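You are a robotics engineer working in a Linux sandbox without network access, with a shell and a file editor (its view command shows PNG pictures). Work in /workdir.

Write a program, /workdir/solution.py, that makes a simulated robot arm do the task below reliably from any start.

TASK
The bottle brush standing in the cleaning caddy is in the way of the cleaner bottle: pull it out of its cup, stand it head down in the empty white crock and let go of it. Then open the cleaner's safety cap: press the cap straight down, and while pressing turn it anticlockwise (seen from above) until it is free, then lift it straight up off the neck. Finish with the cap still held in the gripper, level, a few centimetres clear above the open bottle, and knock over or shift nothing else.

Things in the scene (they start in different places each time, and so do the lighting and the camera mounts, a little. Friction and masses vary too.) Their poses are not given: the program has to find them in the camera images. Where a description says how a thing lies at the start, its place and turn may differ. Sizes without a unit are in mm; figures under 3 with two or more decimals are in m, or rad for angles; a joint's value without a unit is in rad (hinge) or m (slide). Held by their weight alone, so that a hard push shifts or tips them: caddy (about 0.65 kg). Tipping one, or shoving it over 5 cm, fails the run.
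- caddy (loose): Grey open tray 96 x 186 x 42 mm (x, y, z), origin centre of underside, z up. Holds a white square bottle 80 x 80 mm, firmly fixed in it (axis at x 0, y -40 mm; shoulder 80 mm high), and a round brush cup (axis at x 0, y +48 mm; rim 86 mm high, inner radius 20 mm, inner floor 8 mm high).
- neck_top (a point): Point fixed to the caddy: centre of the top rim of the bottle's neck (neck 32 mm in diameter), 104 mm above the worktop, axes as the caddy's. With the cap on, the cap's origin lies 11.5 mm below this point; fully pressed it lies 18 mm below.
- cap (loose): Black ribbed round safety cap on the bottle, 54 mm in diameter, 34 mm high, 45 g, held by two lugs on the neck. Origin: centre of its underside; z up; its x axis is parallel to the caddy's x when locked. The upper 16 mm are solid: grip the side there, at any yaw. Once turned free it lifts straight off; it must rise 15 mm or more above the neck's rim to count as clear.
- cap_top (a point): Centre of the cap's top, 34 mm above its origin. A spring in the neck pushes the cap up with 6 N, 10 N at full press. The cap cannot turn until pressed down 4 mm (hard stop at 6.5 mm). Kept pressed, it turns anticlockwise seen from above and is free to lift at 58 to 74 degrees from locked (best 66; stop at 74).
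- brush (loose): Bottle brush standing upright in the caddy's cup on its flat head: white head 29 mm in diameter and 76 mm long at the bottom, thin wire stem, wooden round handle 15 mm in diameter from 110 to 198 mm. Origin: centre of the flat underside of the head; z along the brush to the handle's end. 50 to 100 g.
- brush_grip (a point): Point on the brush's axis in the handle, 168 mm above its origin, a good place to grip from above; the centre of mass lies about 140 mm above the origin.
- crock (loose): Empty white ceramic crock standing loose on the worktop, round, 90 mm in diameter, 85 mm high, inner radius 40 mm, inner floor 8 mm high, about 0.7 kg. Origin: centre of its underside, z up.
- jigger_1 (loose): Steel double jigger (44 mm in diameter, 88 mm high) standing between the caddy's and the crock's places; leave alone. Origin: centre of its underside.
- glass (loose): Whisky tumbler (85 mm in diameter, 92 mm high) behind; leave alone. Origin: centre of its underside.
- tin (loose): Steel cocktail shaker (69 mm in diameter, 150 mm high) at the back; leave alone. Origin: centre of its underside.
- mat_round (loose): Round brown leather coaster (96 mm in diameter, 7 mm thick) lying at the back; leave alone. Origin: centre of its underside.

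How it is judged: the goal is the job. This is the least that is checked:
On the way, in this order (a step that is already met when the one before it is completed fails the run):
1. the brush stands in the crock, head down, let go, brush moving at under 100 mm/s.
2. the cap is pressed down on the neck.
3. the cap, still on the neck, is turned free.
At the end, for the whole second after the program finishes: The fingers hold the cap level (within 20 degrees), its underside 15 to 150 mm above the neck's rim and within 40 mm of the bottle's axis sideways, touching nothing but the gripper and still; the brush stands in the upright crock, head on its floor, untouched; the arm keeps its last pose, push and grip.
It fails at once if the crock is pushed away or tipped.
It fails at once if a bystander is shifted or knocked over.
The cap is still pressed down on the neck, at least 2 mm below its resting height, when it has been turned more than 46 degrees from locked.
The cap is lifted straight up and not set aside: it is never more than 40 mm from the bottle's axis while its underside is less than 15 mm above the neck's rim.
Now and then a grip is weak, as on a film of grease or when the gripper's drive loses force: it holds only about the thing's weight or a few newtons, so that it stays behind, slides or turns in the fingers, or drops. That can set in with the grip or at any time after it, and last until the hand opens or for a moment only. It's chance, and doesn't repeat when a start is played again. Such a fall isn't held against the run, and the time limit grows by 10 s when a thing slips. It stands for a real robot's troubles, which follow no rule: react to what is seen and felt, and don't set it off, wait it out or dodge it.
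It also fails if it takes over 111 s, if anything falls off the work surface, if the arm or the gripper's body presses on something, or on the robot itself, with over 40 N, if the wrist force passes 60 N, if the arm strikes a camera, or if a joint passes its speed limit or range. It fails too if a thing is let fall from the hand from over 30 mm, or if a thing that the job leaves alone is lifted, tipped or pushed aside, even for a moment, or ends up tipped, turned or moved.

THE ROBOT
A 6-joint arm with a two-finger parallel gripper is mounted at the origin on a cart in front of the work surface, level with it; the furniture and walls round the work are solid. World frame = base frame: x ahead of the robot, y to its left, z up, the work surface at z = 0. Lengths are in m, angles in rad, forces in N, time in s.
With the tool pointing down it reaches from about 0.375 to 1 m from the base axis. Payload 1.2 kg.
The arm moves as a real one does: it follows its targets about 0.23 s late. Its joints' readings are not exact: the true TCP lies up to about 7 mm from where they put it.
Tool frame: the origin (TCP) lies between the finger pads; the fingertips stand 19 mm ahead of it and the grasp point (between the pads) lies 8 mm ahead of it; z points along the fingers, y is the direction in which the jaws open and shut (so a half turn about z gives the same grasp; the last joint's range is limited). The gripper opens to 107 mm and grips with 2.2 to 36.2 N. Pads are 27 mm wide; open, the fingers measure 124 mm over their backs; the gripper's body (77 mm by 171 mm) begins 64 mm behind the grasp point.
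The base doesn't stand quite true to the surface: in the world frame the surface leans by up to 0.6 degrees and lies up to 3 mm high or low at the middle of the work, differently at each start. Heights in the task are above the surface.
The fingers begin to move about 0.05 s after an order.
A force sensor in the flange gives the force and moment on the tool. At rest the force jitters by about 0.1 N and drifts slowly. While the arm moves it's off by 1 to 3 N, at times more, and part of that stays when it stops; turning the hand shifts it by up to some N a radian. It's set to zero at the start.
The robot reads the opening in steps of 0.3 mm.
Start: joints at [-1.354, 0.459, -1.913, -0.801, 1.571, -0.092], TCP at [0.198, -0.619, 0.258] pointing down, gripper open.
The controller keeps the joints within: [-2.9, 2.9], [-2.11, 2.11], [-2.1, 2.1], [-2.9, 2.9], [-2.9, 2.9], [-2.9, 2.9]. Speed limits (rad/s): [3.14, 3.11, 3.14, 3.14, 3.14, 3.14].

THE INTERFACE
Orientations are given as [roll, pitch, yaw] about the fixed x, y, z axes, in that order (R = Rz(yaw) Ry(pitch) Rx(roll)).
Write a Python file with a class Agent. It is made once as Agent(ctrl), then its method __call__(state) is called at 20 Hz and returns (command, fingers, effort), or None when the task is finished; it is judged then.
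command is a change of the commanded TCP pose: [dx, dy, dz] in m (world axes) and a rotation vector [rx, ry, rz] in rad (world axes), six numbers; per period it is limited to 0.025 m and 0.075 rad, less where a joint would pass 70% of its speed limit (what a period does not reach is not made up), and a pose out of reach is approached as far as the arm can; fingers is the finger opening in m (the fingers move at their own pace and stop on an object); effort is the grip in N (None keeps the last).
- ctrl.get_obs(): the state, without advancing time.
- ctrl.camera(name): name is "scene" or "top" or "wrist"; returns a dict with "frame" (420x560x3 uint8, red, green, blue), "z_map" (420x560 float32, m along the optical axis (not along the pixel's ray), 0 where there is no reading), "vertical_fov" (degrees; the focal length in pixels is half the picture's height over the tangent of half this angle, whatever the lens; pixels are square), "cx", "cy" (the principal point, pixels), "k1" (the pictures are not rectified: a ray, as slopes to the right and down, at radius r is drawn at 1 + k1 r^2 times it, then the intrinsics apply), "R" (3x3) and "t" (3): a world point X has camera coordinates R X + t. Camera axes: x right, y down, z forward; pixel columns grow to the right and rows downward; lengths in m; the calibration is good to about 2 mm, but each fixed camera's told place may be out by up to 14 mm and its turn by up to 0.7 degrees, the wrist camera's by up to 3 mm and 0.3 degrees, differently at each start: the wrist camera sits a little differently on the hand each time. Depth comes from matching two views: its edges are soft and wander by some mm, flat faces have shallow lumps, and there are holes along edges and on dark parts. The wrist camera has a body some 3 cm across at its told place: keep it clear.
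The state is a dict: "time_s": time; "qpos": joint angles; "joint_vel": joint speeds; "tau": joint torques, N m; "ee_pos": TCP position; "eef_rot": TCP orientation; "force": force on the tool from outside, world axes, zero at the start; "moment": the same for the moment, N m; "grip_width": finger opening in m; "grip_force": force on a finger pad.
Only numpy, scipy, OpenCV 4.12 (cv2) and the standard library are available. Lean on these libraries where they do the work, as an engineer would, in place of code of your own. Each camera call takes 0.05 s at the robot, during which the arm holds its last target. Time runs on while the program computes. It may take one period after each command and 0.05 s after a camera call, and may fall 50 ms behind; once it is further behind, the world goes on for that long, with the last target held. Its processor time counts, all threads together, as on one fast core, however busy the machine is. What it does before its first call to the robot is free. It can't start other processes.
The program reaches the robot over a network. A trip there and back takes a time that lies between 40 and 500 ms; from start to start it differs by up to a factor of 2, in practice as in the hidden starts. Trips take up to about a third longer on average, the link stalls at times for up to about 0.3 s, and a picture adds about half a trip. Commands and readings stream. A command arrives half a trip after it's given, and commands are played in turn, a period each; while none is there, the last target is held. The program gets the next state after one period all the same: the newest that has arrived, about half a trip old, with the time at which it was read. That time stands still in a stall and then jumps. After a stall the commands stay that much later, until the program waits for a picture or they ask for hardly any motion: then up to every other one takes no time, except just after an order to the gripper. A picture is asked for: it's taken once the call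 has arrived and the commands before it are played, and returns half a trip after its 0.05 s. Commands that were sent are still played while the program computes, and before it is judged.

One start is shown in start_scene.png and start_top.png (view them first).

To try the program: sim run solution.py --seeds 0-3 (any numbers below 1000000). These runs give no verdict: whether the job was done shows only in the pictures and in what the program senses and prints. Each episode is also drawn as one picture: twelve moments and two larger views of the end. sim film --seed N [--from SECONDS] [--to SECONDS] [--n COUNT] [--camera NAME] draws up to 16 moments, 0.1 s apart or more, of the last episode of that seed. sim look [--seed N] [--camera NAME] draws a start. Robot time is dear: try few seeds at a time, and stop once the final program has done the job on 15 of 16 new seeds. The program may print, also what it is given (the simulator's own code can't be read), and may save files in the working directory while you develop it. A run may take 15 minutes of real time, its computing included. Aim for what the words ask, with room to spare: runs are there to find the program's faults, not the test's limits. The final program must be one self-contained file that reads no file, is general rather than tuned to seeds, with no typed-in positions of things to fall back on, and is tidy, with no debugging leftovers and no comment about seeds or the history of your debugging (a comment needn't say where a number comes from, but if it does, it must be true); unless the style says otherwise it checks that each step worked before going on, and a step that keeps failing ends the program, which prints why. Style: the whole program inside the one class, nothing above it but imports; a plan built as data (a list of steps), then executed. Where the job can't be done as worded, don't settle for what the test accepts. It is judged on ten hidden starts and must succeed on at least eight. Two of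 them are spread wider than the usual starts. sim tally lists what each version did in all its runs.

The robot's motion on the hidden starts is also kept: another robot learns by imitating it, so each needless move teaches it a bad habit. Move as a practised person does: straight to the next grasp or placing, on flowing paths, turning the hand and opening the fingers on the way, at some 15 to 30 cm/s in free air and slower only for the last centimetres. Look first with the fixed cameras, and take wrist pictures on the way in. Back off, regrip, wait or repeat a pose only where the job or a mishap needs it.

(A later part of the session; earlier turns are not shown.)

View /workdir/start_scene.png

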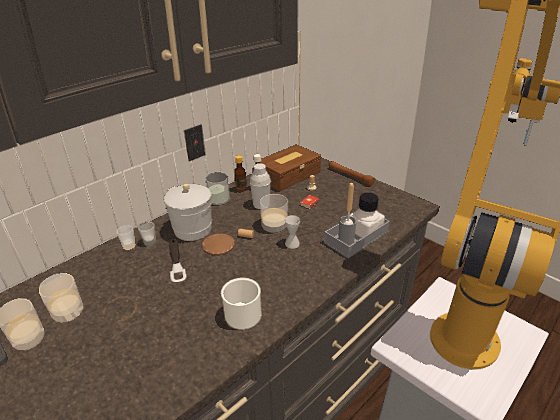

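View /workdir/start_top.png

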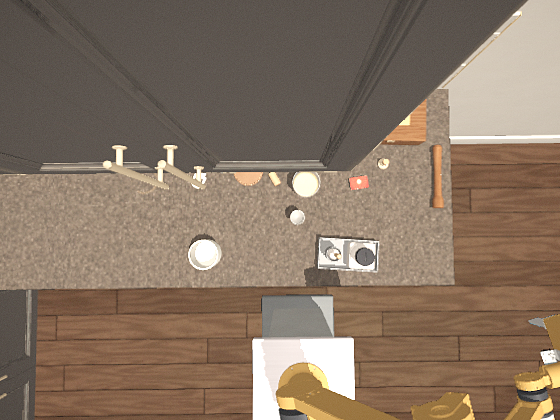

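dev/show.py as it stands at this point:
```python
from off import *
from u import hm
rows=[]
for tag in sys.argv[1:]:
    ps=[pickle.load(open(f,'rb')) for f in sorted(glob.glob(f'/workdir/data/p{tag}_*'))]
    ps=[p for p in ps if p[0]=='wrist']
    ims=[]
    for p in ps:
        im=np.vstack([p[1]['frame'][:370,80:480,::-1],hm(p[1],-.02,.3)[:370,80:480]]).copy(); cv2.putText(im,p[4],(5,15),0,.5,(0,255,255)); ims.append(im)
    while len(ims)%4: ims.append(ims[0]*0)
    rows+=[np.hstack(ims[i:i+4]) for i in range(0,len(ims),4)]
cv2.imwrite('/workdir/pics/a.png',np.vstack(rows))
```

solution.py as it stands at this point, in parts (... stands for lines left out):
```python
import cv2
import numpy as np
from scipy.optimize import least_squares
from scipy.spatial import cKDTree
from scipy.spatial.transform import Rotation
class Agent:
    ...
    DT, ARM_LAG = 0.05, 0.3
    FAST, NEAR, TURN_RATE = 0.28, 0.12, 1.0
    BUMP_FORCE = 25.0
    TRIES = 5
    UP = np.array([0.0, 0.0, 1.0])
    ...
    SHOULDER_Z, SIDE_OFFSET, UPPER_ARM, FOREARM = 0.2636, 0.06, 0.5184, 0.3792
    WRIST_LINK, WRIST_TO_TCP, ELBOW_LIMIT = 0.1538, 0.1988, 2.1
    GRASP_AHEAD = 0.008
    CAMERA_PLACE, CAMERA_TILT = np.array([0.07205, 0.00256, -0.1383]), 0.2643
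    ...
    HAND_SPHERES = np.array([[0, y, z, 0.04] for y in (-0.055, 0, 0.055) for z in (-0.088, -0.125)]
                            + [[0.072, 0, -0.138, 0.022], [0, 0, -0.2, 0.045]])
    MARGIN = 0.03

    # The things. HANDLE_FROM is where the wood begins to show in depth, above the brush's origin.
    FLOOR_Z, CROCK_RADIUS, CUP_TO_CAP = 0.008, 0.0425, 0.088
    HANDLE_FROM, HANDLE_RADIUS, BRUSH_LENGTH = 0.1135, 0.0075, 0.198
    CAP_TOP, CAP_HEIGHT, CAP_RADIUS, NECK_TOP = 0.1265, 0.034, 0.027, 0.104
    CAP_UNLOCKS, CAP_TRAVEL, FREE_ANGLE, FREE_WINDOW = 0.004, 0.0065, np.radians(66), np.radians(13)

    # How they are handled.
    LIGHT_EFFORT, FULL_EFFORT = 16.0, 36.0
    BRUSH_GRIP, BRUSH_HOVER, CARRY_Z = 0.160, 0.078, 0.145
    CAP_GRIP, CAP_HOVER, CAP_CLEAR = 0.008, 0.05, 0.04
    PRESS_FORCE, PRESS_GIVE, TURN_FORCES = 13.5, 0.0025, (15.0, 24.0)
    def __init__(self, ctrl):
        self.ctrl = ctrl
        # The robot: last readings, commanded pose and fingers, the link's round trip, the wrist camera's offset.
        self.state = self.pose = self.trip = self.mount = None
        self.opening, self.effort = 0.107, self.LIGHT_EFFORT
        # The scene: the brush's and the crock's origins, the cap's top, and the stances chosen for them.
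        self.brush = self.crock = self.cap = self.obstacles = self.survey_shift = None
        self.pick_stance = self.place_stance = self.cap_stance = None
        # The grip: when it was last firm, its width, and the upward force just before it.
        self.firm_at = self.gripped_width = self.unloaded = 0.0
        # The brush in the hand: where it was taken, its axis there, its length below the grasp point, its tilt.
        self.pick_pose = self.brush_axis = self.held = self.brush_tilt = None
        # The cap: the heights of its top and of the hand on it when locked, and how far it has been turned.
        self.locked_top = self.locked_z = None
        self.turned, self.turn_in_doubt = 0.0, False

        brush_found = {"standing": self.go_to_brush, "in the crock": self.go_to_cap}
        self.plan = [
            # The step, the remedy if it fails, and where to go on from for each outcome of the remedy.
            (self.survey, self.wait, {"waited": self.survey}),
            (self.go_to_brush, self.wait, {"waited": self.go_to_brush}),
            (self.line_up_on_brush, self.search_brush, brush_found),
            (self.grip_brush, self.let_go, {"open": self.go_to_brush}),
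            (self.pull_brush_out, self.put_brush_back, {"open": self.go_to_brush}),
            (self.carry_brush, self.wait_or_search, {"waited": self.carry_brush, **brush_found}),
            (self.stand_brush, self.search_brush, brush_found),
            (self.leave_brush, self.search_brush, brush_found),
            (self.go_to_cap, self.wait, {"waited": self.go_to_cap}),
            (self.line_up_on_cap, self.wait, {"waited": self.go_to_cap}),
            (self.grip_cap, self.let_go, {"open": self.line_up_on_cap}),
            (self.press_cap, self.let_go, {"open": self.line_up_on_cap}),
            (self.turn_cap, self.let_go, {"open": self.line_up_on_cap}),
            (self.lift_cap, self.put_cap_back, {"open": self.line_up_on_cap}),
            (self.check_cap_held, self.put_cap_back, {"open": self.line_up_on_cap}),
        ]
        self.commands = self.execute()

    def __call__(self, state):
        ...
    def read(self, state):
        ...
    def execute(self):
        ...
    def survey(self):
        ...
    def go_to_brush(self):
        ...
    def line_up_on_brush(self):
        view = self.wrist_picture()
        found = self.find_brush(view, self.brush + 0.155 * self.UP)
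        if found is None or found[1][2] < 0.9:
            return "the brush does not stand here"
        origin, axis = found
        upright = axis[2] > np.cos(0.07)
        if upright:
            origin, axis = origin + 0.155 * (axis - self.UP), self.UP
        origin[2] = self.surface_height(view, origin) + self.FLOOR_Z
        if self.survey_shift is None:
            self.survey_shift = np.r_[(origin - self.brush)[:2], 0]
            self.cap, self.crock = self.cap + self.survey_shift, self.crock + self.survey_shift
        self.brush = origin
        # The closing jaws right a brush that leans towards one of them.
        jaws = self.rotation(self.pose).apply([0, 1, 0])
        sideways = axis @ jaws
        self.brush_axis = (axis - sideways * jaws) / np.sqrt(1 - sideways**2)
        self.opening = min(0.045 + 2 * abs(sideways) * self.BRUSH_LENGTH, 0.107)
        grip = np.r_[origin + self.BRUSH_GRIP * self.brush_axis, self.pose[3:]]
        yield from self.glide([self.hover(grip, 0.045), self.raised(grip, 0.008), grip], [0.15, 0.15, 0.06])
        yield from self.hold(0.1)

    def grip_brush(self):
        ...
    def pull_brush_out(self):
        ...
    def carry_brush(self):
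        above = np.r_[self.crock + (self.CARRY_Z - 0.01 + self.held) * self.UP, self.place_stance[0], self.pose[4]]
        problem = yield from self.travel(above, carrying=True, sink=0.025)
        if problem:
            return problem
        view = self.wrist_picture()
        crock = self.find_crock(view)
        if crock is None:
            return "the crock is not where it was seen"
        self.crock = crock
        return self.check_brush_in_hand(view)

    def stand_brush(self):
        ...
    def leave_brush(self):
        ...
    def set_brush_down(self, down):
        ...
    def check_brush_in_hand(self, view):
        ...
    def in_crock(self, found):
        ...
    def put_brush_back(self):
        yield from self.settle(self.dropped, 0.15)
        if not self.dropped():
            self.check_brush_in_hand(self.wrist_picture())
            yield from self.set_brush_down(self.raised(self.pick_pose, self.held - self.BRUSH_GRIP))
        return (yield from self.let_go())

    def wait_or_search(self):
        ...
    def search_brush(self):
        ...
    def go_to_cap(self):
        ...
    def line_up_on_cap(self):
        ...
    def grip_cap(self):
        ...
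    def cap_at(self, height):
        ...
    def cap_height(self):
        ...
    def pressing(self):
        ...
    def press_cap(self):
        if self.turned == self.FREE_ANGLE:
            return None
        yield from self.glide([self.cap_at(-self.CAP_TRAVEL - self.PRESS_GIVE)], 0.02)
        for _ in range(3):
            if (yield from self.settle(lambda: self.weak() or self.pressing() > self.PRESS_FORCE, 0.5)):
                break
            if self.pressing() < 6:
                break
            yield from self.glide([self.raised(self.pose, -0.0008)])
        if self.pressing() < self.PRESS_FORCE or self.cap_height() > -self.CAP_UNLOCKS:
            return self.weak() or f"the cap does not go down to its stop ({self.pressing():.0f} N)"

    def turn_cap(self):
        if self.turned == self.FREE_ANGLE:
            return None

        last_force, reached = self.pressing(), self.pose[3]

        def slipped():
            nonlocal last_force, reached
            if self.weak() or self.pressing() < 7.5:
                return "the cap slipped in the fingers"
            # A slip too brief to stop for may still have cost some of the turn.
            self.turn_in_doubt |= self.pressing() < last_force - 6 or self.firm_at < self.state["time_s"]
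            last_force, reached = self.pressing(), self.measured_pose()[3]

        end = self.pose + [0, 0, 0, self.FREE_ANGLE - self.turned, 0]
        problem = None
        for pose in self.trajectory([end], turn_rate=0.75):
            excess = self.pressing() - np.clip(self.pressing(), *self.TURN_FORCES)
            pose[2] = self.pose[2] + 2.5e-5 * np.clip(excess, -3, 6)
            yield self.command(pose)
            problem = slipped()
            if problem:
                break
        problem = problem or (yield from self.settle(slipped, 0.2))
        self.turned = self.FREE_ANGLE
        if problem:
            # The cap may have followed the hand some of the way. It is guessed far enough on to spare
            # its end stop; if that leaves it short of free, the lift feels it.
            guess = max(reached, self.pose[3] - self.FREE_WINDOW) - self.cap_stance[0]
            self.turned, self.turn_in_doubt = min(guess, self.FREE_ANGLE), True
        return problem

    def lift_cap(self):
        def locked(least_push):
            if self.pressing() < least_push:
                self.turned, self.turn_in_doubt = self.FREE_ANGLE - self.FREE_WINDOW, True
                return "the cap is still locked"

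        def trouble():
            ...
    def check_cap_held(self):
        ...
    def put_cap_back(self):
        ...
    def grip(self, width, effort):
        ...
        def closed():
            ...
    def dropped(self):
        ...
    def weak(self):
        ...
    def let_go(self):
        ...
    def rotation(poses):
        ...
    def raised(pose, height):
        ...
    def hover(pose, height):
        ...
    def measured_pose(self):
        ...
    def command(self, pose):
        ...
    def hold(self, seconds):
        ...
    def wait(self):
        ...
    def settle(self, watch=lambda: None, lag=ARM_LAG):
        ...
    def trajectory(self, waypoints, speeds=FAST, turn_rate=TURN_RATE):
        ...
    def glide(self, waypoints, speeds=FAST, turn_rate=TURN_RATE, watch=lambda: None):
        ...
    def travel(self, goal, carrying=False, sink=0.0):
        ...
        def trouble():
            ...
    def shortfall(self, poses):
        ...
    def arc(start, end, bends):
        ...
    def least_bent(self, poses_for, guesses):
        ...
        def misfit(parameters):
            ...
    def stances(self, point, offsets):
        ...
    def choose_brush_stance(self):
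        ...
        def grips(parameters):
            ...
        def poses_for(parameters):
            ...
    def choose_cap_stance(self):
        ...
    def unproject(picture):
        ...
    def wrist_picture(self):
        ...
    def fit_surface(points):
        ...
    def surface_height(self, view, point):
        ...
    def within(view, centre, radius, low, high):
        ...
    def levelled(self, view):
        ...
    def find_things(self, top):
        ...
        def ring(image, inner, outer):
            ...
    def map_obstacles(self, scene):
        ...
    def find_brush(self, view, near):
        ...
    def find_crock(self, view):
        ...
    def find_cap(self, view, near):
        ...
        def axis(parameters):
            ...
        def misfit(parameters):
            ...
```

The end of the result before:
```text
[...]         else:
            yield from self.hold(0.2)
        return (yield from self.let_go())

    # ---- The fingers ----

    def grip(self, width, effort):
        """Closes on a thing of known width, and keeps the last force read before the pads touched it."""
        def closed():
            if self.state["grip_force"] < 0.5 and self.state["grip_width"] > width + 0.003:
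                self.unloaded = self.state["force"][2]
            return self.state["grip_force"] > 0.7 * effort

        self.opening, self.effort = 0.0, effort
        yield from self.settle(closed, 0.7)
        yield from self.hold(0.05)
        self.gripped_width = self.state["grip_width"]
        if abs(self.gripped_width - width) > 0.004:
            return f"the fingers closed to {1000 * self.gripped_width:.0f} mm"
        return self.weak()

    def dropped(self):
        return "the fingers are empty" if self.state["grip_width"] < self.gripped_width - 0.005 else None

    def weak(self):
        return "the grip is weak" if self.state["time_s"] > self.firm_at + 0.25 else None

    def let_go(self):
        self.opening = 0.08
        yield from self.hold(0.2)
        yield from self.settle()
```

```bash
cd /workdir; python3 - <<'E'
s=open('solution.py').read()
a='''        crock = self.find_crock(view)
        if crock is None:
            return "the crock is not where it was seen"
        self.crock = crock
        return self.check_brush_in_hand(view)
'''
b='''        problem, crock = self.check_brush_in_hand(view), self.find_crock(view)
        if problem or crock is None:
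            return problem or "the crock is not where it was seen"
        self.crock = crock
'''
assert a in s; open('solution.py','w').write(s.replace(a,b))
E
sim run solution.py --seeds 100-105
```

```text
seed 100: ran (28.85 s, 0.08 s of it while the program computed)
  peaks (forces smoothed over 0.04 s; joint_speed as a share of its limit): {'wrist_N': 28.0, 'joint_speed': 0.23}
  printed:
    5.6 s, pull_brush_out: the grip is weak
    27.4 s, done: the brush stands in the crock and the cap is held clear.
seed 101: ran (28.19 s, 0.12 s of it while the program computed)
  peaks (forces smoothed over 0.04 s; joint_speed as a share of its limit): {'wrist_N': 21.93, 'joint_speed': 0.2}
  printed:
    17.8 s, press_cap: the grip is weak
    20.2 s, press_cap: the grip is weak
    26.8 s, done: the brush stands in the crock and the cap is held clear.
seed 102: ran (25.32 s, 0.08 s of it while the program computed)
  peaks (forces smoothed over 0.04 s; joint_speed as a share of its limit): {'wrist_N': 26.6, 'joint_speed': 0.21}
  printed:
    5.1 s, pull_brush_out: the grip is weak
    24.0 s, done: the brush stands in the crock and the cap is held clear.
seed 103: ran (22.97 s, 0.1 s of it while the program computed)
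  peaks (forces smoothed over 0.04 s; joint_speed as a share of its limit): {'wrist_N': 17.76, 'joint_speed': 0.21}
  printed:
    21.6 s, done: the brush stands in the crock and the cap is held clear.
seed 104: ran (21.41 s, 0.08 s of it while the program computed)
  peaks (forces smoothed over 0.04 s; joint_speed as a share of its limit): {'wrist_N': 24.49, 'joint_speed': 0.22}
  printed:
    20.0 s, done: the brush stands in the crock and the cap is held clear.
seed 105: ran (19.81 s, 0.07 s of it while the program computed)
  peaks (forces smoothed over 0.04 s; joint_speed as a share of its limit): {'wrist_N': 24.13, 'joint_speed': 0.23}
  printed:
    18.4 s, done: the brush stands in the crock and the cap is held clear.
seed 100 drawn, picture: /workdir/pics/film_30_100.png
seed 101 drawn, picture: /workdir/pics/film_30_101.png
seed 102 drawn, picture: /workdir/pics/film_30_102.png
seed 103 drawn, picture: /workdir/pics/film_30_103.png
seed 104 drawn, picture: /workdir/pics/film_30_104.png
seed 105 drawn, picture: /workdir/pics/film_30_105.png
6 run
```

```bash
cd /workdir; cat > dev/ends.py <<'E'
import cv2,sys,glob,numpy as np
ims=[]
for s in sys.argv[1:]:
    f=sorted(glob.glob(f'/workdir/pics/film_*_{s}.png'),key=lambda x:int(x.split('_')[-2]))[-1]; im=cv2.imread(f)
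    a=cv2.resize(im[675:1075,100:500],(300,300)); b=cv2.resize(im[820:1020,760:1080],(480,300)); c=cv2.resize(im[520:645,990:1135],(200,300))
    t=np.clip(np.hstack([a,b,c]).astype(float)*1.4,0,255).astype(np.uint8); cv2.putText(t,s,(5,40),0,.7,(0,255,255),2); ims.append(t)
if len(ims)%2: ims.append(ims[0]*0)
cv2.imwrite('/workdir/pics/a.png',np.vstack([np.hstack(ims[i:i+2]) for i in range(0,len(ims),2)]))
E
python3 dev/ends.py 100 101 102 103 104 105; sim film --seed 100 --from 5 --to 12.5 --n 16 --camera wrist
```

View /workdir/pics/a.png

```text
picture: /workdir/pics/part_2_100.png
```

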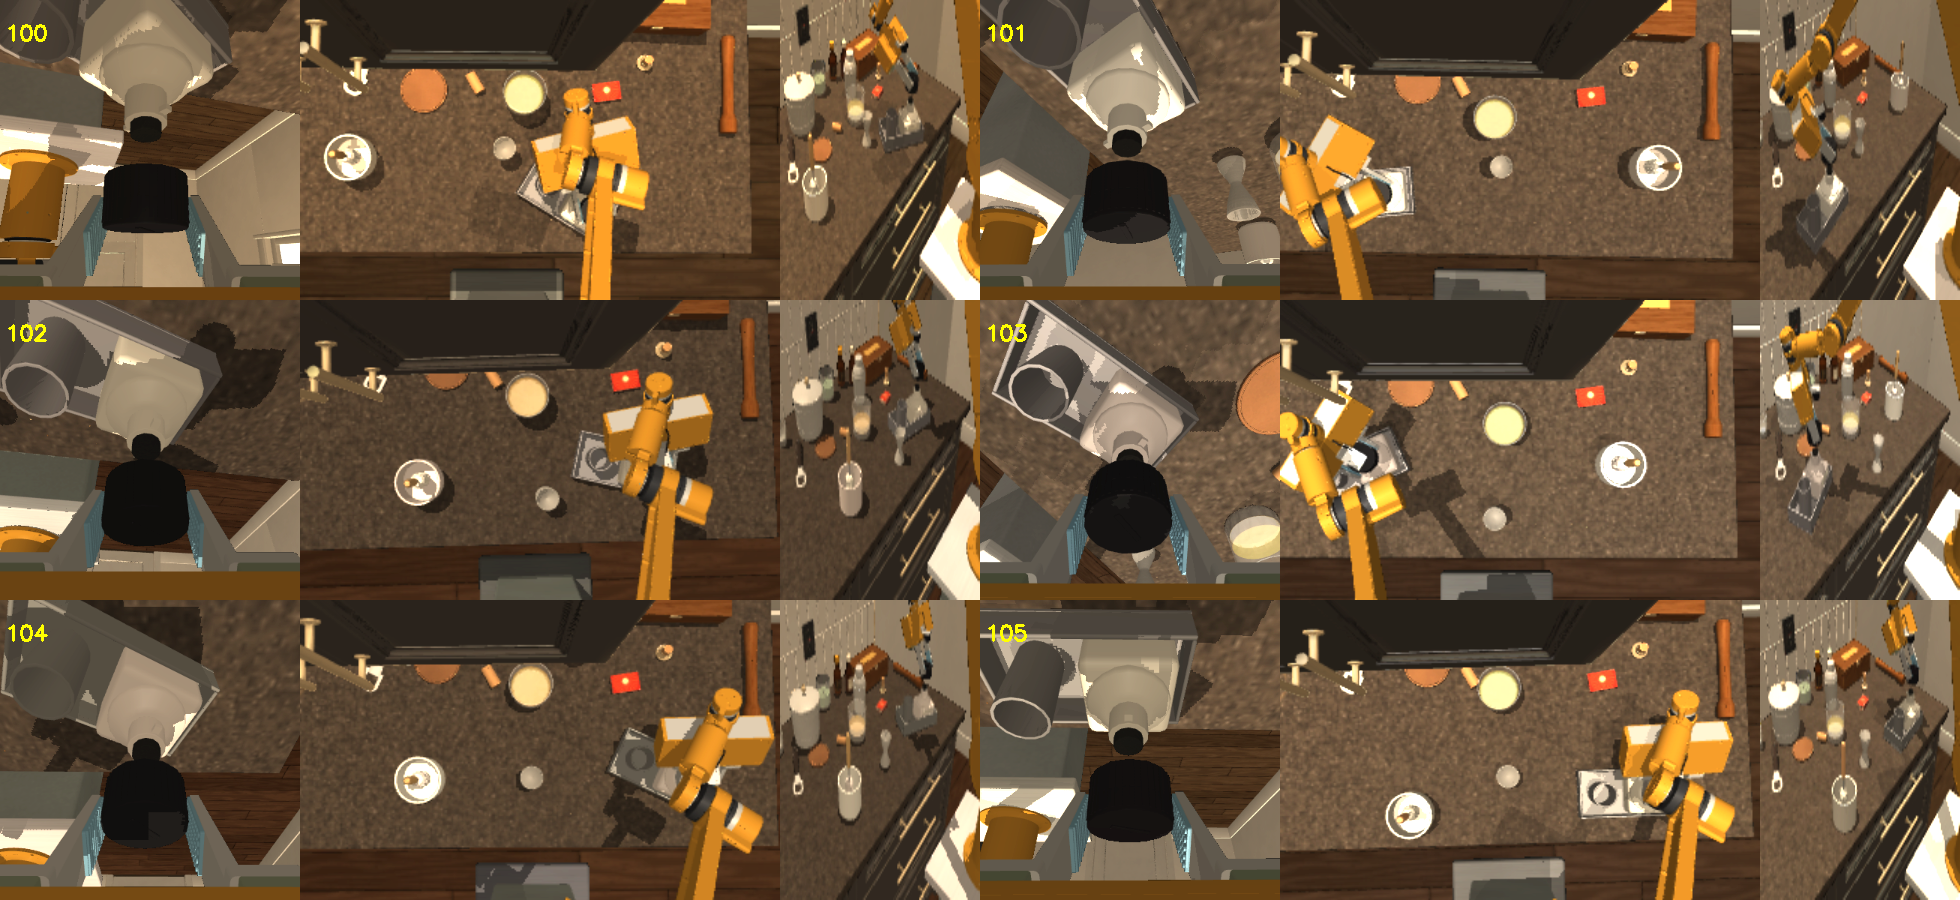

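View /workdir/pics/part_2_100.png

```bash
cd /workdir; sim run solution.py --seeds 106-110 | grep -v drawn
```

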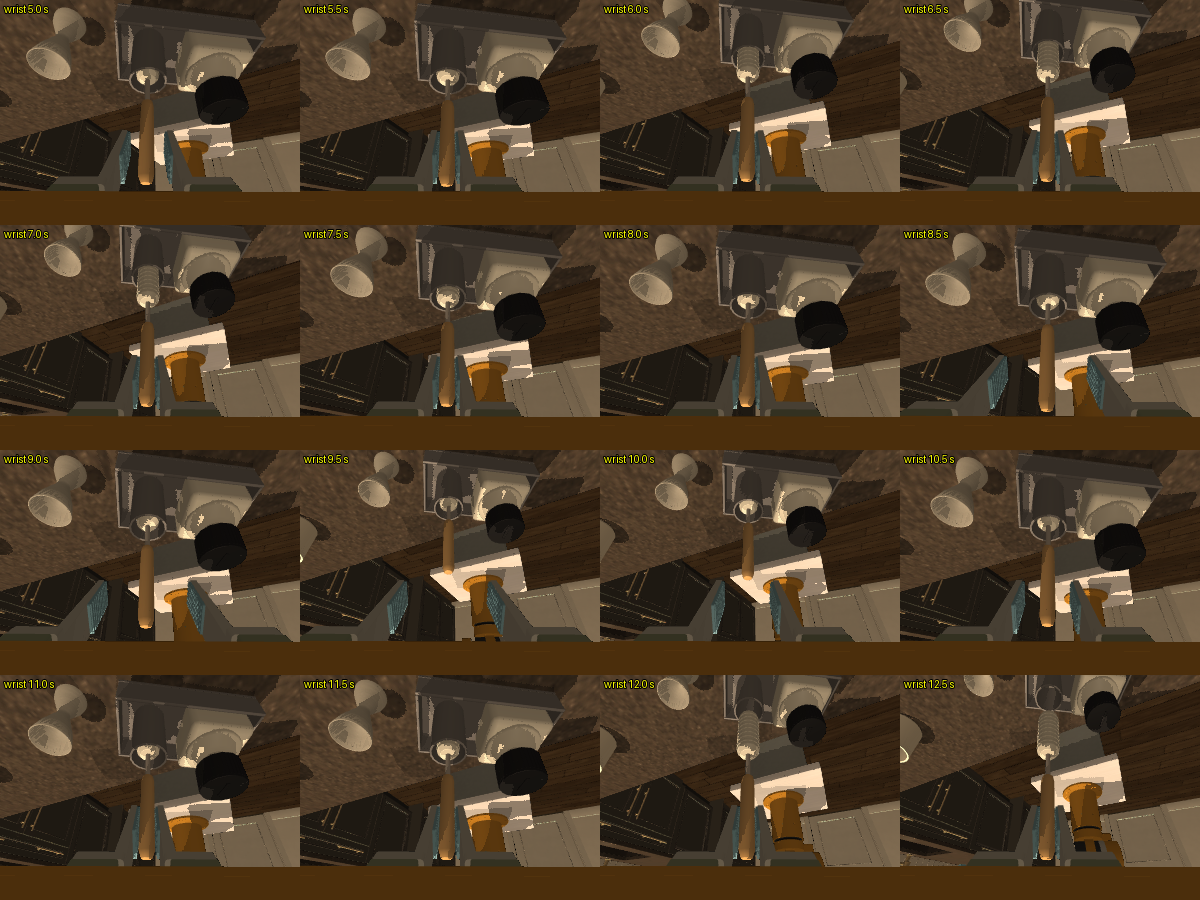

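```text
seed 106: ran (23.3 s, 0.1 s of it while the program computed)
  peaks (forces smoothed over 0.04 s; joint_speed as a share of its limit): {'wrist_N': 23.3, 'joint_speed': 0.21}
  printed:
    21.9 s, done: the brush stands in the crock and the cap is held clear.
seed 107: ran (20.38 s, 0.07 s of it while the program computed)
  peaks (forces smoothed over 0.04 s; joint_speed as a share of its limit): {'wrist_N': 20.56, 'joint_speed': 0.22}
  printed:
    19.0 s, done: the brush stands in the crock and the cap is held clear.
seed 108: ran (20.12 s, 0.07 s of it while the program computed)
  peaks (forces smoothed over 0.04 s; joint_speed as a share of its limit): {'wrist_N': 26.99, 'joint_speed': 0.22}
  printed:
    18.8 s, done: the brush stands in the crock and the cap is held clear.
seed 109: ran (21.8 s, 0.13 s of it while the program computed)
  peaks (forces smoothed over 0.04 s; joint_speed as a share of its limit): {'wrist_N': 28.28, 'joint_speed': 0.22}
  printed:
    20.4 s, done: the brush stands in the crock and the cap is held clear.
seed 110: ran (29.59 s, 0.12 s of it while the program computed)
  peaks (forces smoothed over 0.04 s; joint_speed as a share of its limit): {'wrist_N': 22.19, 'joint_speed': 0.23}
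  printed:
    18.2 s, press_cap: the grip is weak
    21.3 s, press_cap: the cap does not go down to its stop (3 N)
    28.2 s, done: the brush stands in the crock and the cap is held clear.
5 run
```

```bash
cd /workdir; sim film --seed 110 --from 17.4 --to 23.4 --n 16 --camera wrist; python3 dev/ends.py 106 107 108 109 110
```

View /workdir/pics/part_3_110.png

View /workdir/pics/a.png

```text
picture: /workdir/pics/part_3_110.png
```

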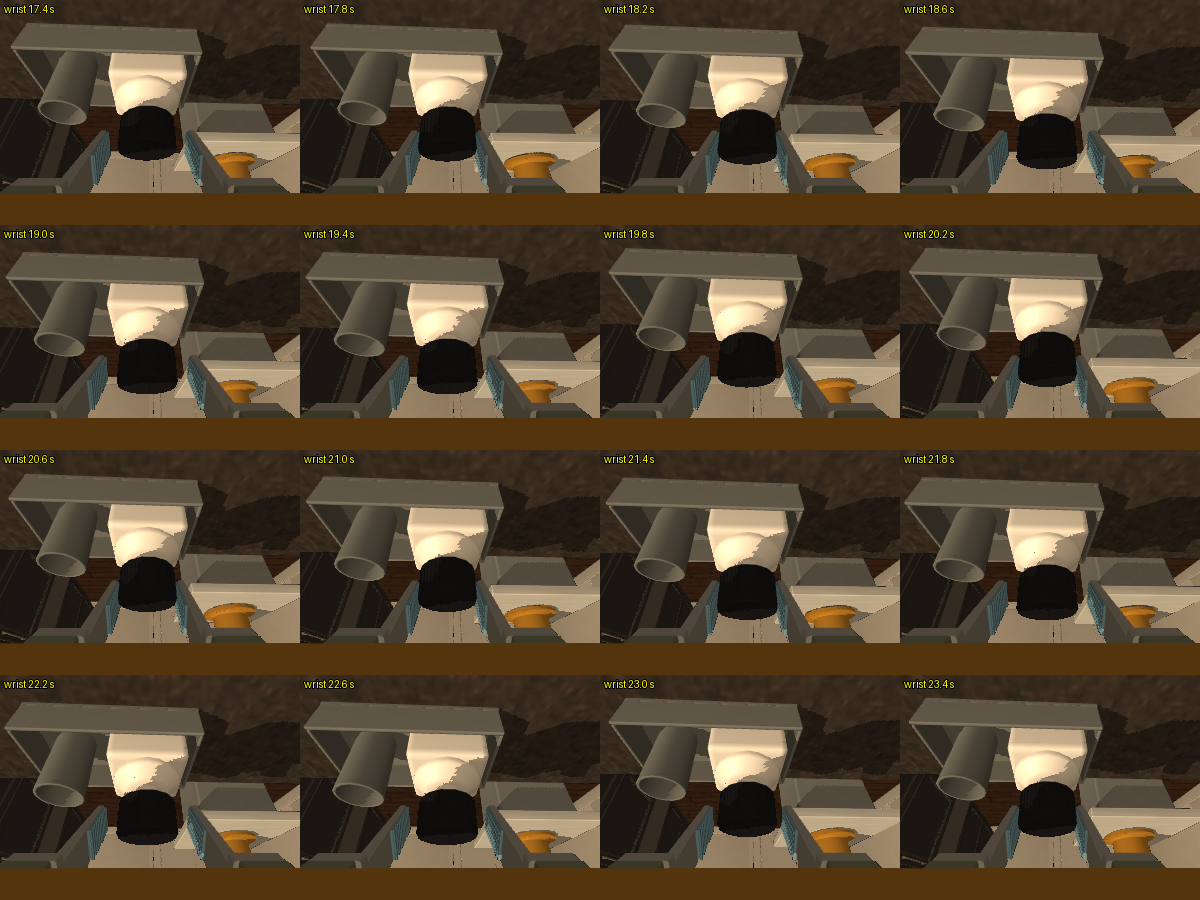

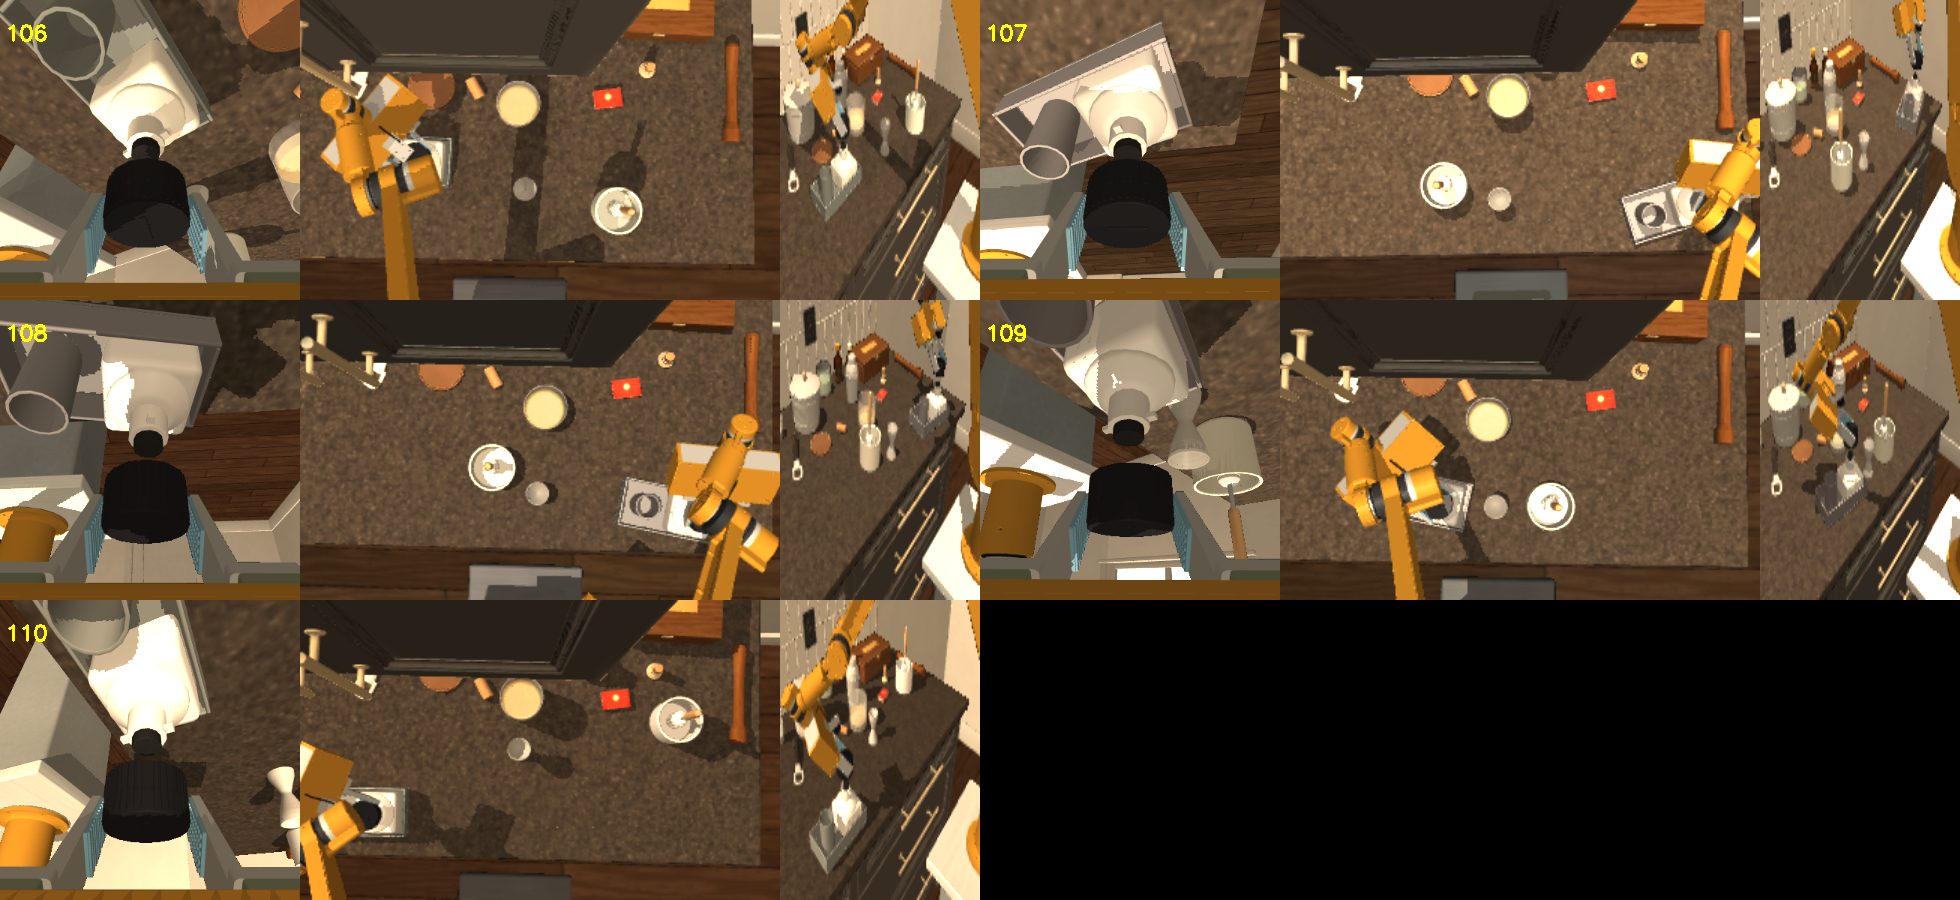

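```bash
cd /workdir; python3 - <<'E'
s=open('solution.py').read()
def rep(a,b,n=1):
    global s
    assert s.count(a)==n,(a,s.count(a)); s=s.replace(a,b)
rep('(self.grip_brush, self.let_go, {"open": self.go_to_brush})','(self.grip_brush, self.let_go, {"open": self.line_up_on_brush})')
rep('self.put_brush_back, {"open": self.go_to_brush})','self.put_brush_back, {"set down": self.line_up_on_brush, "lost": self.go_to_brush})')
rep('''        yield from self.glide([self.hover(grip, 0.045), self.raised(grip, 0.008), grip], [0.15, 0.15, 0.06])
''','''        height = np.clip(self.pose[2] - grip[2], 0, 0.045)
        yield from self.glide([self.hover(grip, height), self.raised(grip, height / 5), grip], [0.15, 0.15, 0.06])
''')
rep('''        yield from self.settle(self.dropped, 0.15)
        if not self.dropped():
            self.check_brush_in_hand(self.wrist_picture())
            yield from self.set_brush_down(self.raised(self.pick_pose, self.held - self.BRUSH_GRIP))
        return (yield from self.let_go())
''','''        lost = yield from self.settle(self.dropped, 0.15)
        if not lost:
            self.check_brush_in_hand(self.wrist_picture())
            lost = yield from self.set_brush_down(self.raised(self.pick_pose, self.held - self.BRUSH_GRIP))
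        yield from self.let_go()
        return "lost" if lost else "set down"
''')
rep("self.FREE_WINDOW","self.FREE_STEP",2); rep("FREE_WINDOW","FREE_STEP")
rep('''        if self.turned == self.FREE_ANGLE:
            return None

        last_force''','''        if self.turned == self.FREE_ANGLE:
            return None
        last_force''')
open('solution.py','w').write(s)
E
awk 'length>120{print FILENAME":"NR}' solution.py; sed -n 420,470p solution.py; sim run solution.py --seeds 200-207 | grep -v drawn;  python3 dev/ends.py 200 201 202 203 204 205 206 207
```

View /workdir/pics/a.png

```text
        yield from self.settle()
        return "open"

    # ---- Moving ----

    @staticmethod
    def rotation(poses):
        angles = np.stack([np.full_like(poses[..., 3], np.pi), poses[..., 4], poses[..., 3]], -1)
        return Rotation.from_euler("xyz", angles)

    @staticmethod
    def raised(pose, height):
        return pose + [0, 0, height, 0, 0]

    @staticmethod
    def hover(pose, height):
        """The pose backed off from a grasp: up, and a little to the side the hand leans to."""
        back = 0.5 * height * np.sin(pose[4])
        return pose + [back * np.cos(pose[3]), back * np.sin(pose[3]), height, 0, 0]

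    def measured_pose(self):
        angles = self.state["eef_rot"]
        point = self.state["ee_pos"] + Rotation.from_euler("xyz", angles).apply(self.GRASP_AHEAD * self.UP)
        return np.r_[point, angles[2], angles[1]]

    def command(self, pose):
        old, new = self.rotation(self.pose), self.rotation(pose)
        ahead = self.GRASP_AHEAD * self.UP
        shift = pose[:3] - self.pose[:3] - new.apply(ahead) + old.apply(ahead)
        self.pose = pose.copy()
        return np.r_[shift, (new * old.inv()).as_rotvec()], self.opening, self.effort

    def hold(self, seconds):
        for _ in range(round(seconds / self.DT)):
            yield self.command(self.pose)

    def wait(self):
        yield from self.settle()
        return "waited"

    def settle(self, watch=lambda: None, lag=ARM_LAG):
        """Holds still until the readings show the last command's effect, or the watch reports something.

        Only fresh readings are counted, so that a stall in the link lengthens the wait."""
        left = self.trip + lag
        while not watch():
            on_its_way = (abs(self.state["joint_vel"]).max() > 0.04
                          or np.linalg.norm((self.measured_pose() - self.pose)[:3]) > 0.005)
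            if left < (-0.5 if on_its_way else 0):
                return None
            read_at = self.state["time_s"]
seed 200: ran (20.8 s, 0.1 s of it while the program computed)
  peaks (forces smoothed over 0.04 s; joint_speed as a share of its limit): {'wrist_N': 26.9, 'joint_speed': 0.2}
  printed:
    19.4 s, done: the brush stands in the crock and the cap is held clear.
seed 201: ran (22.25 s, 0.07 s of it while the program computed)
  peaks (forces smoothed over 0.04 s; joint_speed as a share of its limit): {'wrist_N': 27.49, 'joint_speed': 0.18}
  printed:
    20.9 s, done: the brush stands in the crock and the cap is held clear.
seed 202: ran (25.51 s, 0.11 s of it while the program computed)
  peaks (forces smoothed over 0.04 s; joint_speed as a share of its limit): {'wrist_N': 17.55, 'joint_speed': 0.22}
  printed:
    16.4 s, press_cap: the grip is weak
    24.1 s, done: the brush stands in the crock and the cap is held clear.
seed 203: ran (23.47 s, 0.06 s of it while the program computed)
  peaks (forces smoothed over 0.04 s; joint_speed as a share of its limit): {'wrist_N': 21.76, 'joint_speed': 0.21}
  printed:
    15.6 s, press_cap: the grip is weak
    22.1 s, done: the brush stands in the crock and the cap is held clear.
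seed 204: ran (28.73 s, 0.06 s of it while the program computed)
  peaks (forces smoothed over 0.04 s; joint_speed as a share of its limit): {'wrist_N': 23.18, 'joint_speed': 0.19}
  printed:
    5.0 s, pull_brush_out: the grip is weak
    20.7 s, press_cap: the cap does not go down to its stop (3 N)
    27.4 s, done: the brush stands in the crock and the cap is held clear.
seed 205: ran (22.07 s, 0.1 s of it while the program computed)
  peaks (forces smoothed over 0.04 s; joint_speed as a share of its limit): {'wrist_N': 25.08, 'joint_speed': 0.19}
  printed:
    20.7 s, done: the brush stands in the crock and the cap is held clear.
seed 206: ran (23.6 s, 0.06 s of it while the program computed)
  peaks (forces smoothed over 0.04 s; joint_speed as a share of its limit): {'wrist_N': 16.67, 'joint_speed': 0.22}
  printed:
    15.3 s, press_cap: the grip is weak
    22.2 s, done: the brush stands in the crock and the cap is held clear.
seed 207: ran (23.96 s, 0.08 s of it while the program computed)
  peaks (forces smoothed over 0.04 s; joint_speed as a share of its limit): {'wrist_N': 19.21, 'joint_speed': 0.22}
  printed:
    14.9 s, press_cap: the grip is weak
    22.6 s, done: the brush stands in the crock and the cap is held clear.
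8 run
```

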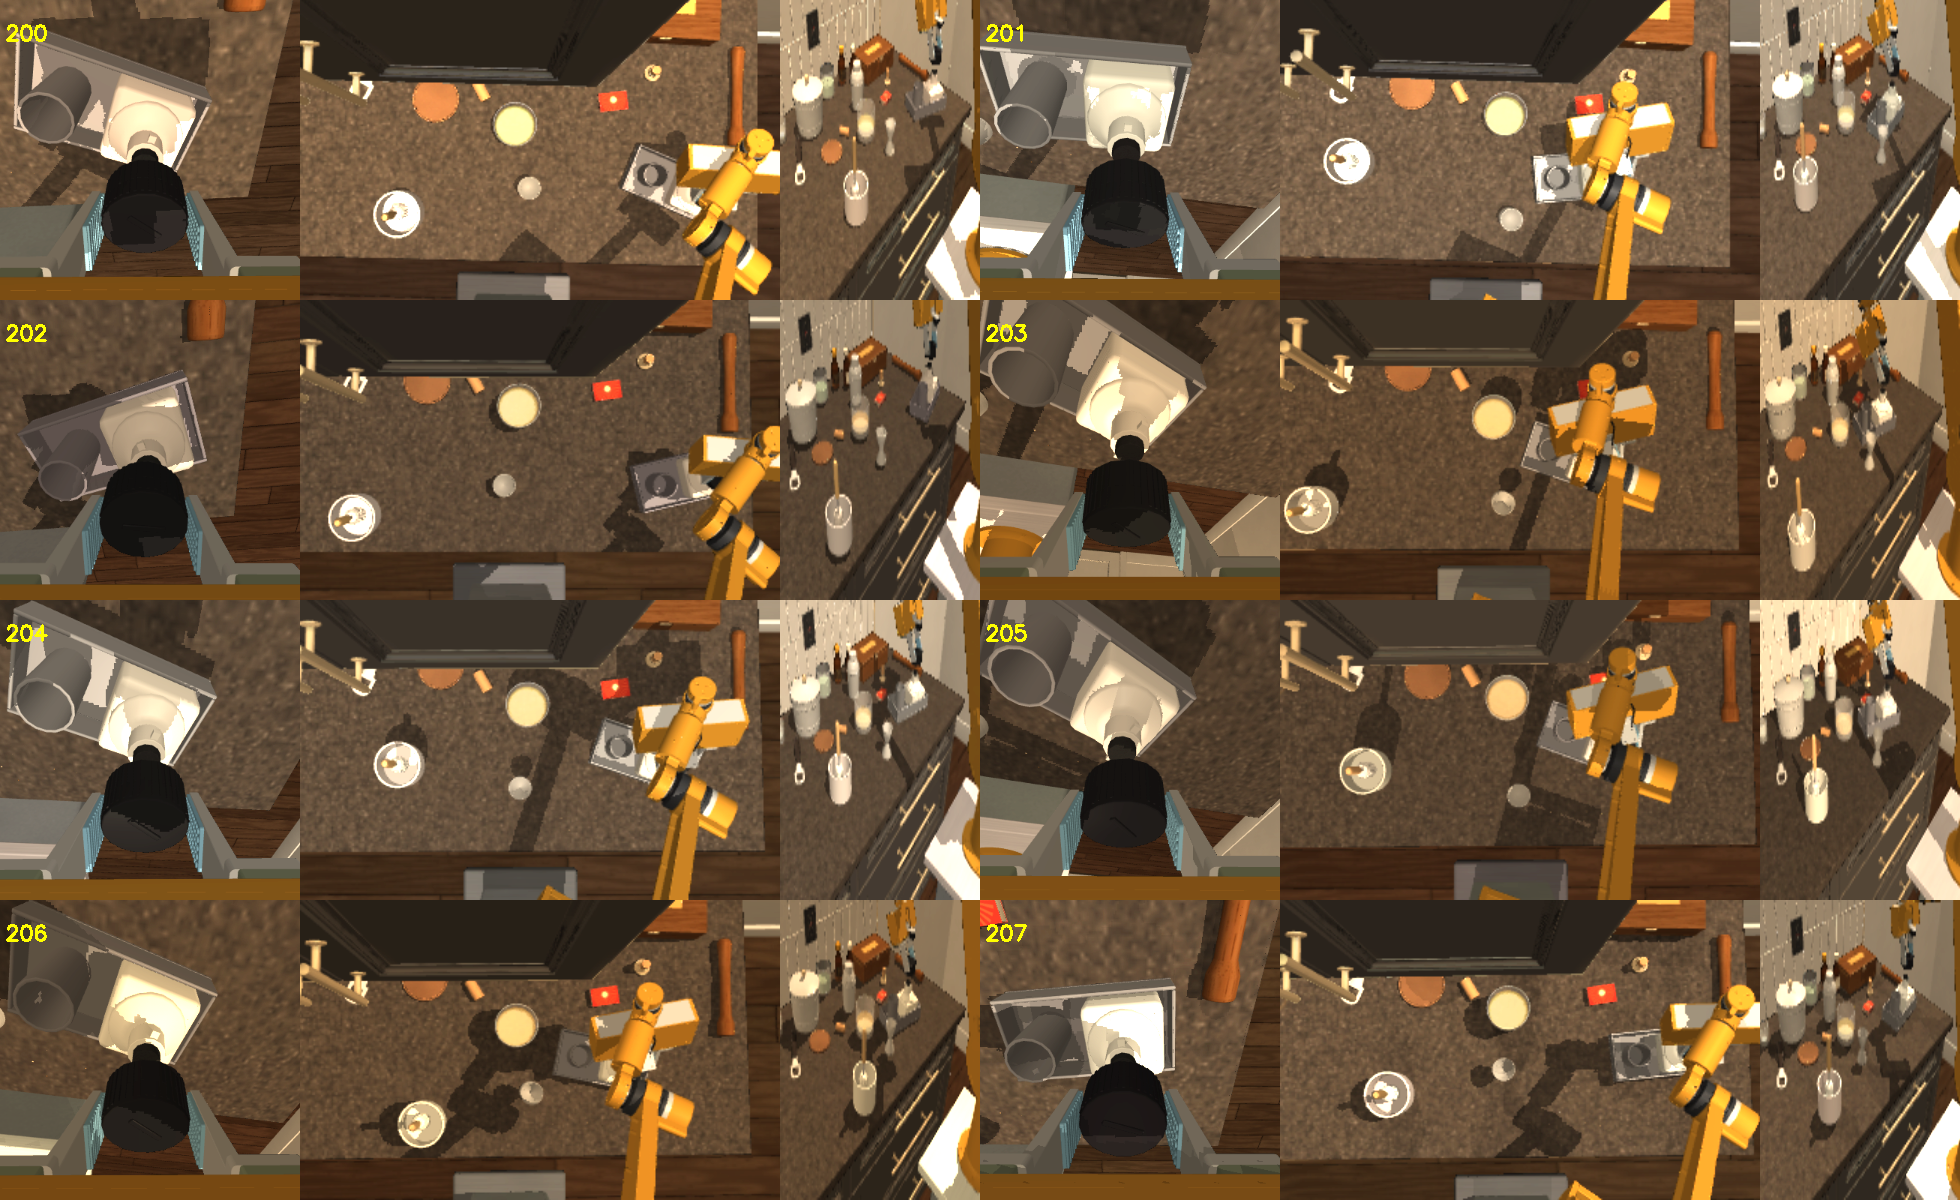

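```bash
cd /workdir; sim run solution.py --seeds 208-215 | grep -v drawn;  python3 dev/ends.py 208 209 210 211 212 213 214 215; sim tally
```

View /workdir/pics/a.png

```text
seed 208: ran (21.15 s, 0.07 s of it while the program computed)
  peaks (forces smoothed over 0.04 s; joint_speed as a share of its limit): {'wrist_N': 22.97, 'joint_speed': 0.19}
  printed:
    19.8 s, done: the brush stands in the crock and the cap is held clear.
seed 209: ran (22.61 s, 0.22 s of it while the program computed)
  peaks (forces smoothed over 0.04 s; joint_speed as a share of its limit): {'wrist_N': 28.23, 'joint_speed': 0.21}
  printed:
    21.2 s, done: the brush stands in the crock and the cap is held clear.
seed 210: ran (22.38 s, 0.17 s of it while the program computed)
  peaks (forces smoothed over 0.04 s; joint_speed as a share of its limit): {'wrist_N': 20.61, 'joint_speed': 0.24}
  printed:
    21.0 s, done: the brush stands in the crock and the cap is held clear.
seed 211: ran (22.3 s, 0.13 s of it while the program computed)
  peaks (forces smoothed over 0.04 s; joint_speed as a share of its limit): {'wrist_N': 25.96, 'joint_speed': 0.21}
  printed:
    20.9 s, done: the brush stands in the crock and the cap is held clear.
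seed 212: ran (22.63 s, 0.11 s of it while the program computed)
  peaks (forces smoothed over 0.04 s; joint_speed as a share of its limit): {'wrist_N': 22.17, 'joint_speed': 0.24}
  printed:
    21.2 s, done: the brush stands in the crock and the cap is held clear.
seed 213: ran (21.22 s, 0.11 s of it while the program computed)
  peaks (forces smoothed over 0.04 s; joint_speed as a share of its limit): {'wrist_N': 22.82, 'joint_speed': 0.22}
  printed:
    19.9 s, done: the brush stands in the crock and the cap is held clear.
seed 214: ran (21.12 s, 0.12 s of it while the program computed)
  peaks (forces smoothed over 0.04 s; joint_speed as a share of its limit): {'wrist_N': 23.85, 'joint_speed': 0.22}
  printed:
    19.8 s, done: the brush stands in the crock and the cap is held clear.
seed 215: ran (21.17 s, 0.08 s of it while the program computed)
  peaks (forces smoothed over 0.04 s; joint_speed as a share of its limit): {'wrist_N': 17.8, 'joint_speed': 0.22}
  printed:
    19.8 s, done: the brush stands in the crock and the cap is held clear.
8 run
version 1, dev/grab.py: 6 runs, on seeds 0-5; peak wrist force 0 N, highest fall 0 mm, largest shift of a thing to be left alone 0 mm
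version 2, dev/probe.py: 1 runs, on seeds 0; peak wrist force 46 N, highest fall 0 mm, largest shift of a thing to be left alone 0 mm
version 3, dev/probe.py: 1 runs, on seeds 0; peak wrist force 1 N, highest fall 0 mm, largest shift of a thing to be left alone 0 mm
version 4, dev/devrun.py: 2 runs, on seeds 0-1; peak wrist force 32 N, highest fall 0 mm, largest shift of a thing to be left alone 0 mm
version 5, dev/devrun.py: 4 runs, on seeds 1-4; peak wrist force 30 N, highest fall 0 mm, largest shift of a thing to be left alone 0 mm
version 6, dev/devrun.py: 6 runs, on seeds 10-15; peak wrist force 28 N, highest fall 0 mm, largest shift of a thing to be left alone 0 mm
version 7, dev/devrun.py: 1 runs, on seeds 20; peak wrist force 60 N, highest fall 0 mm, largest shift of a thing to be left alone 0 mm
version 8, dev/devrun.py: 1 runs, on seeds 15; peak wrist force 30 N, highest fall 68 mm, largest shift of a thing to be left alone 0 mm
version 9, dev/devrun.py: 1 runs, on seeds 20; peak wrist force 39 N, highest fall 4 mm, largest shift of a thing to be left alone 0 mm
version 10, dev/devrun.py: 1 runs, on seeds 21; peak wrist force 29 N, highest fall 8 mm, largest shift of a thing to be left alone 0 mm
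version 11, solution.py: 11 runs, on seeds 100-110; peak wrist force 28 N, highest fall 0 mm, largest shift of a thing to be left alone 0 mm
version 12, solution.py as it stands: 16 runs, on seeds 200-215; peak wrist force 28 N, highest fall 0 mm, largest shift of a thing to be left alone 0 mm
```

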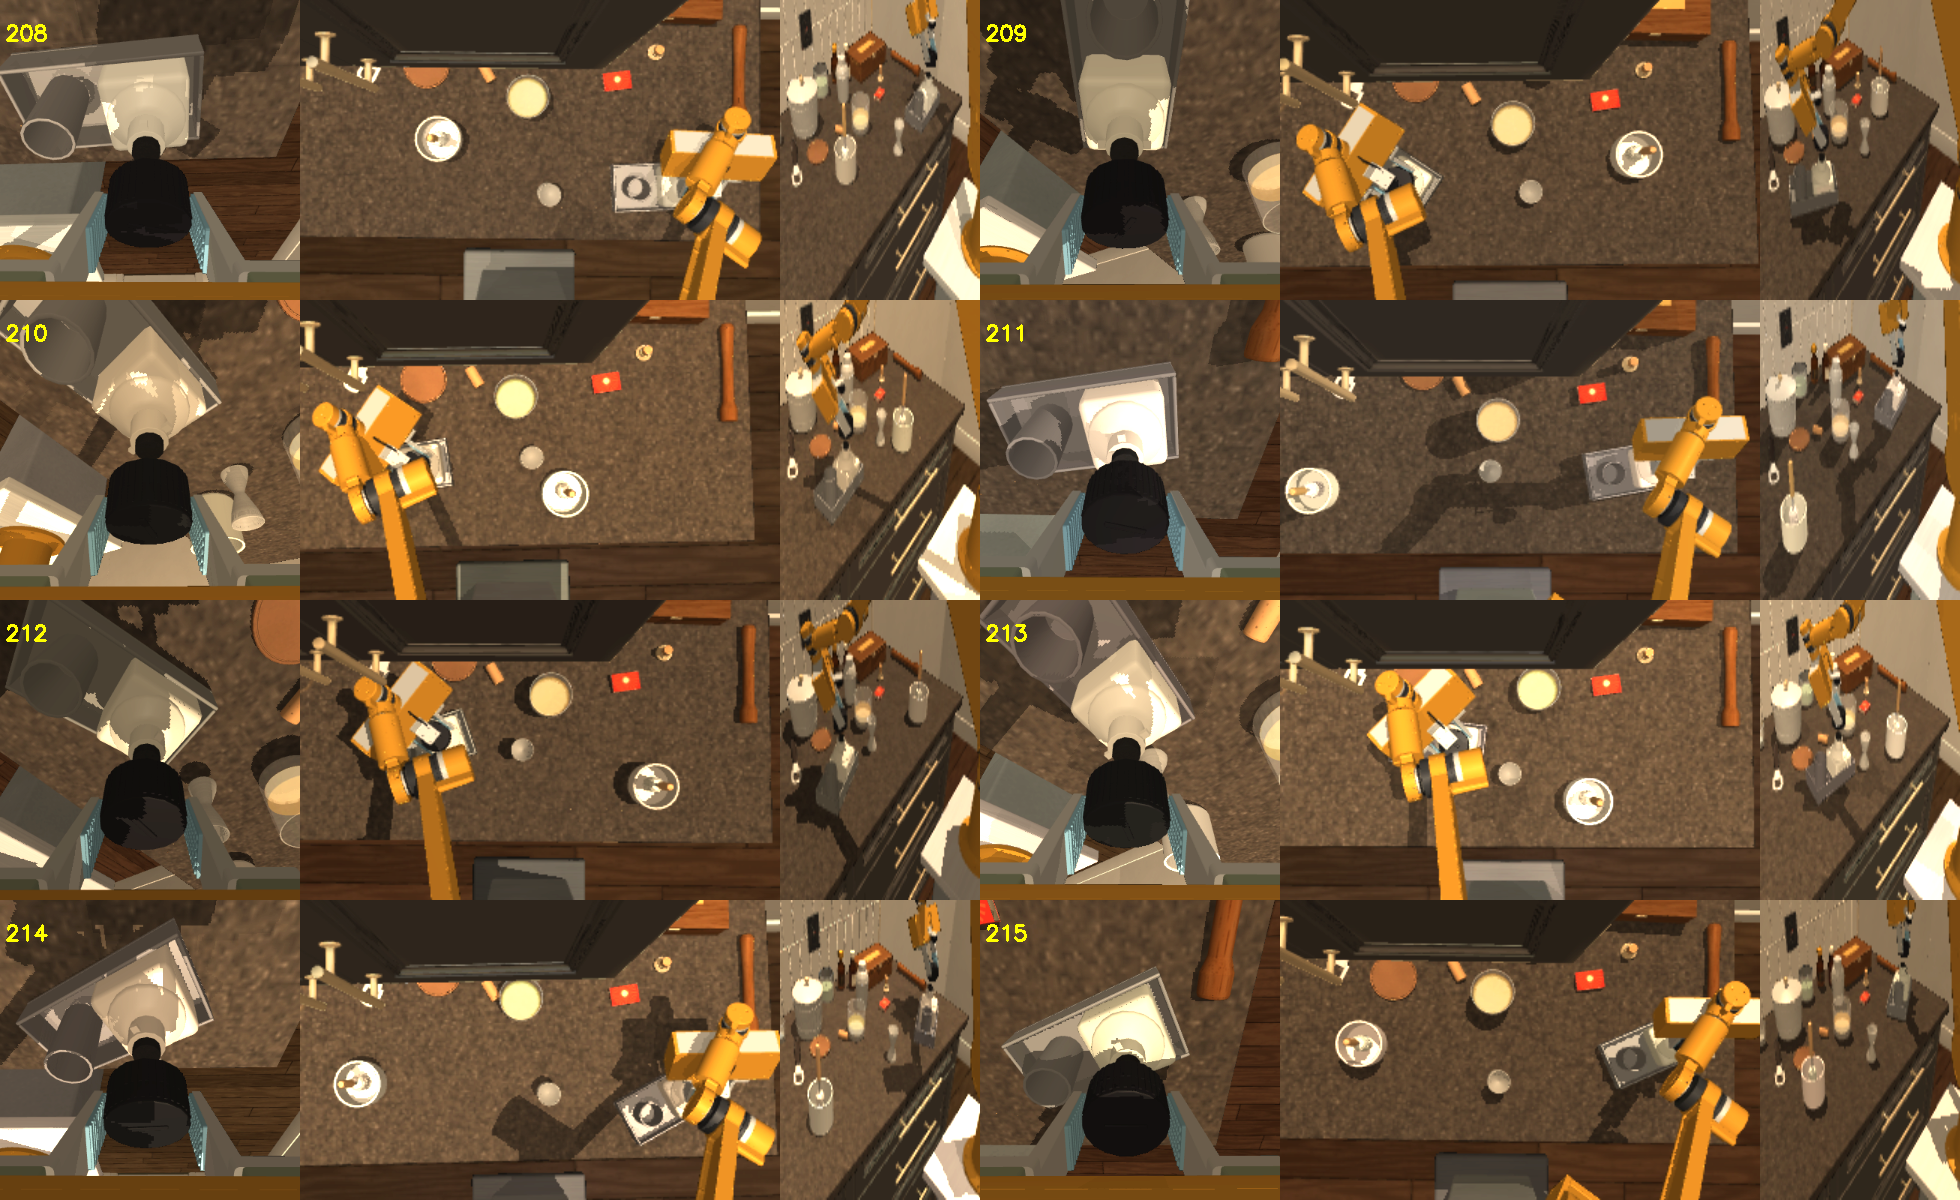

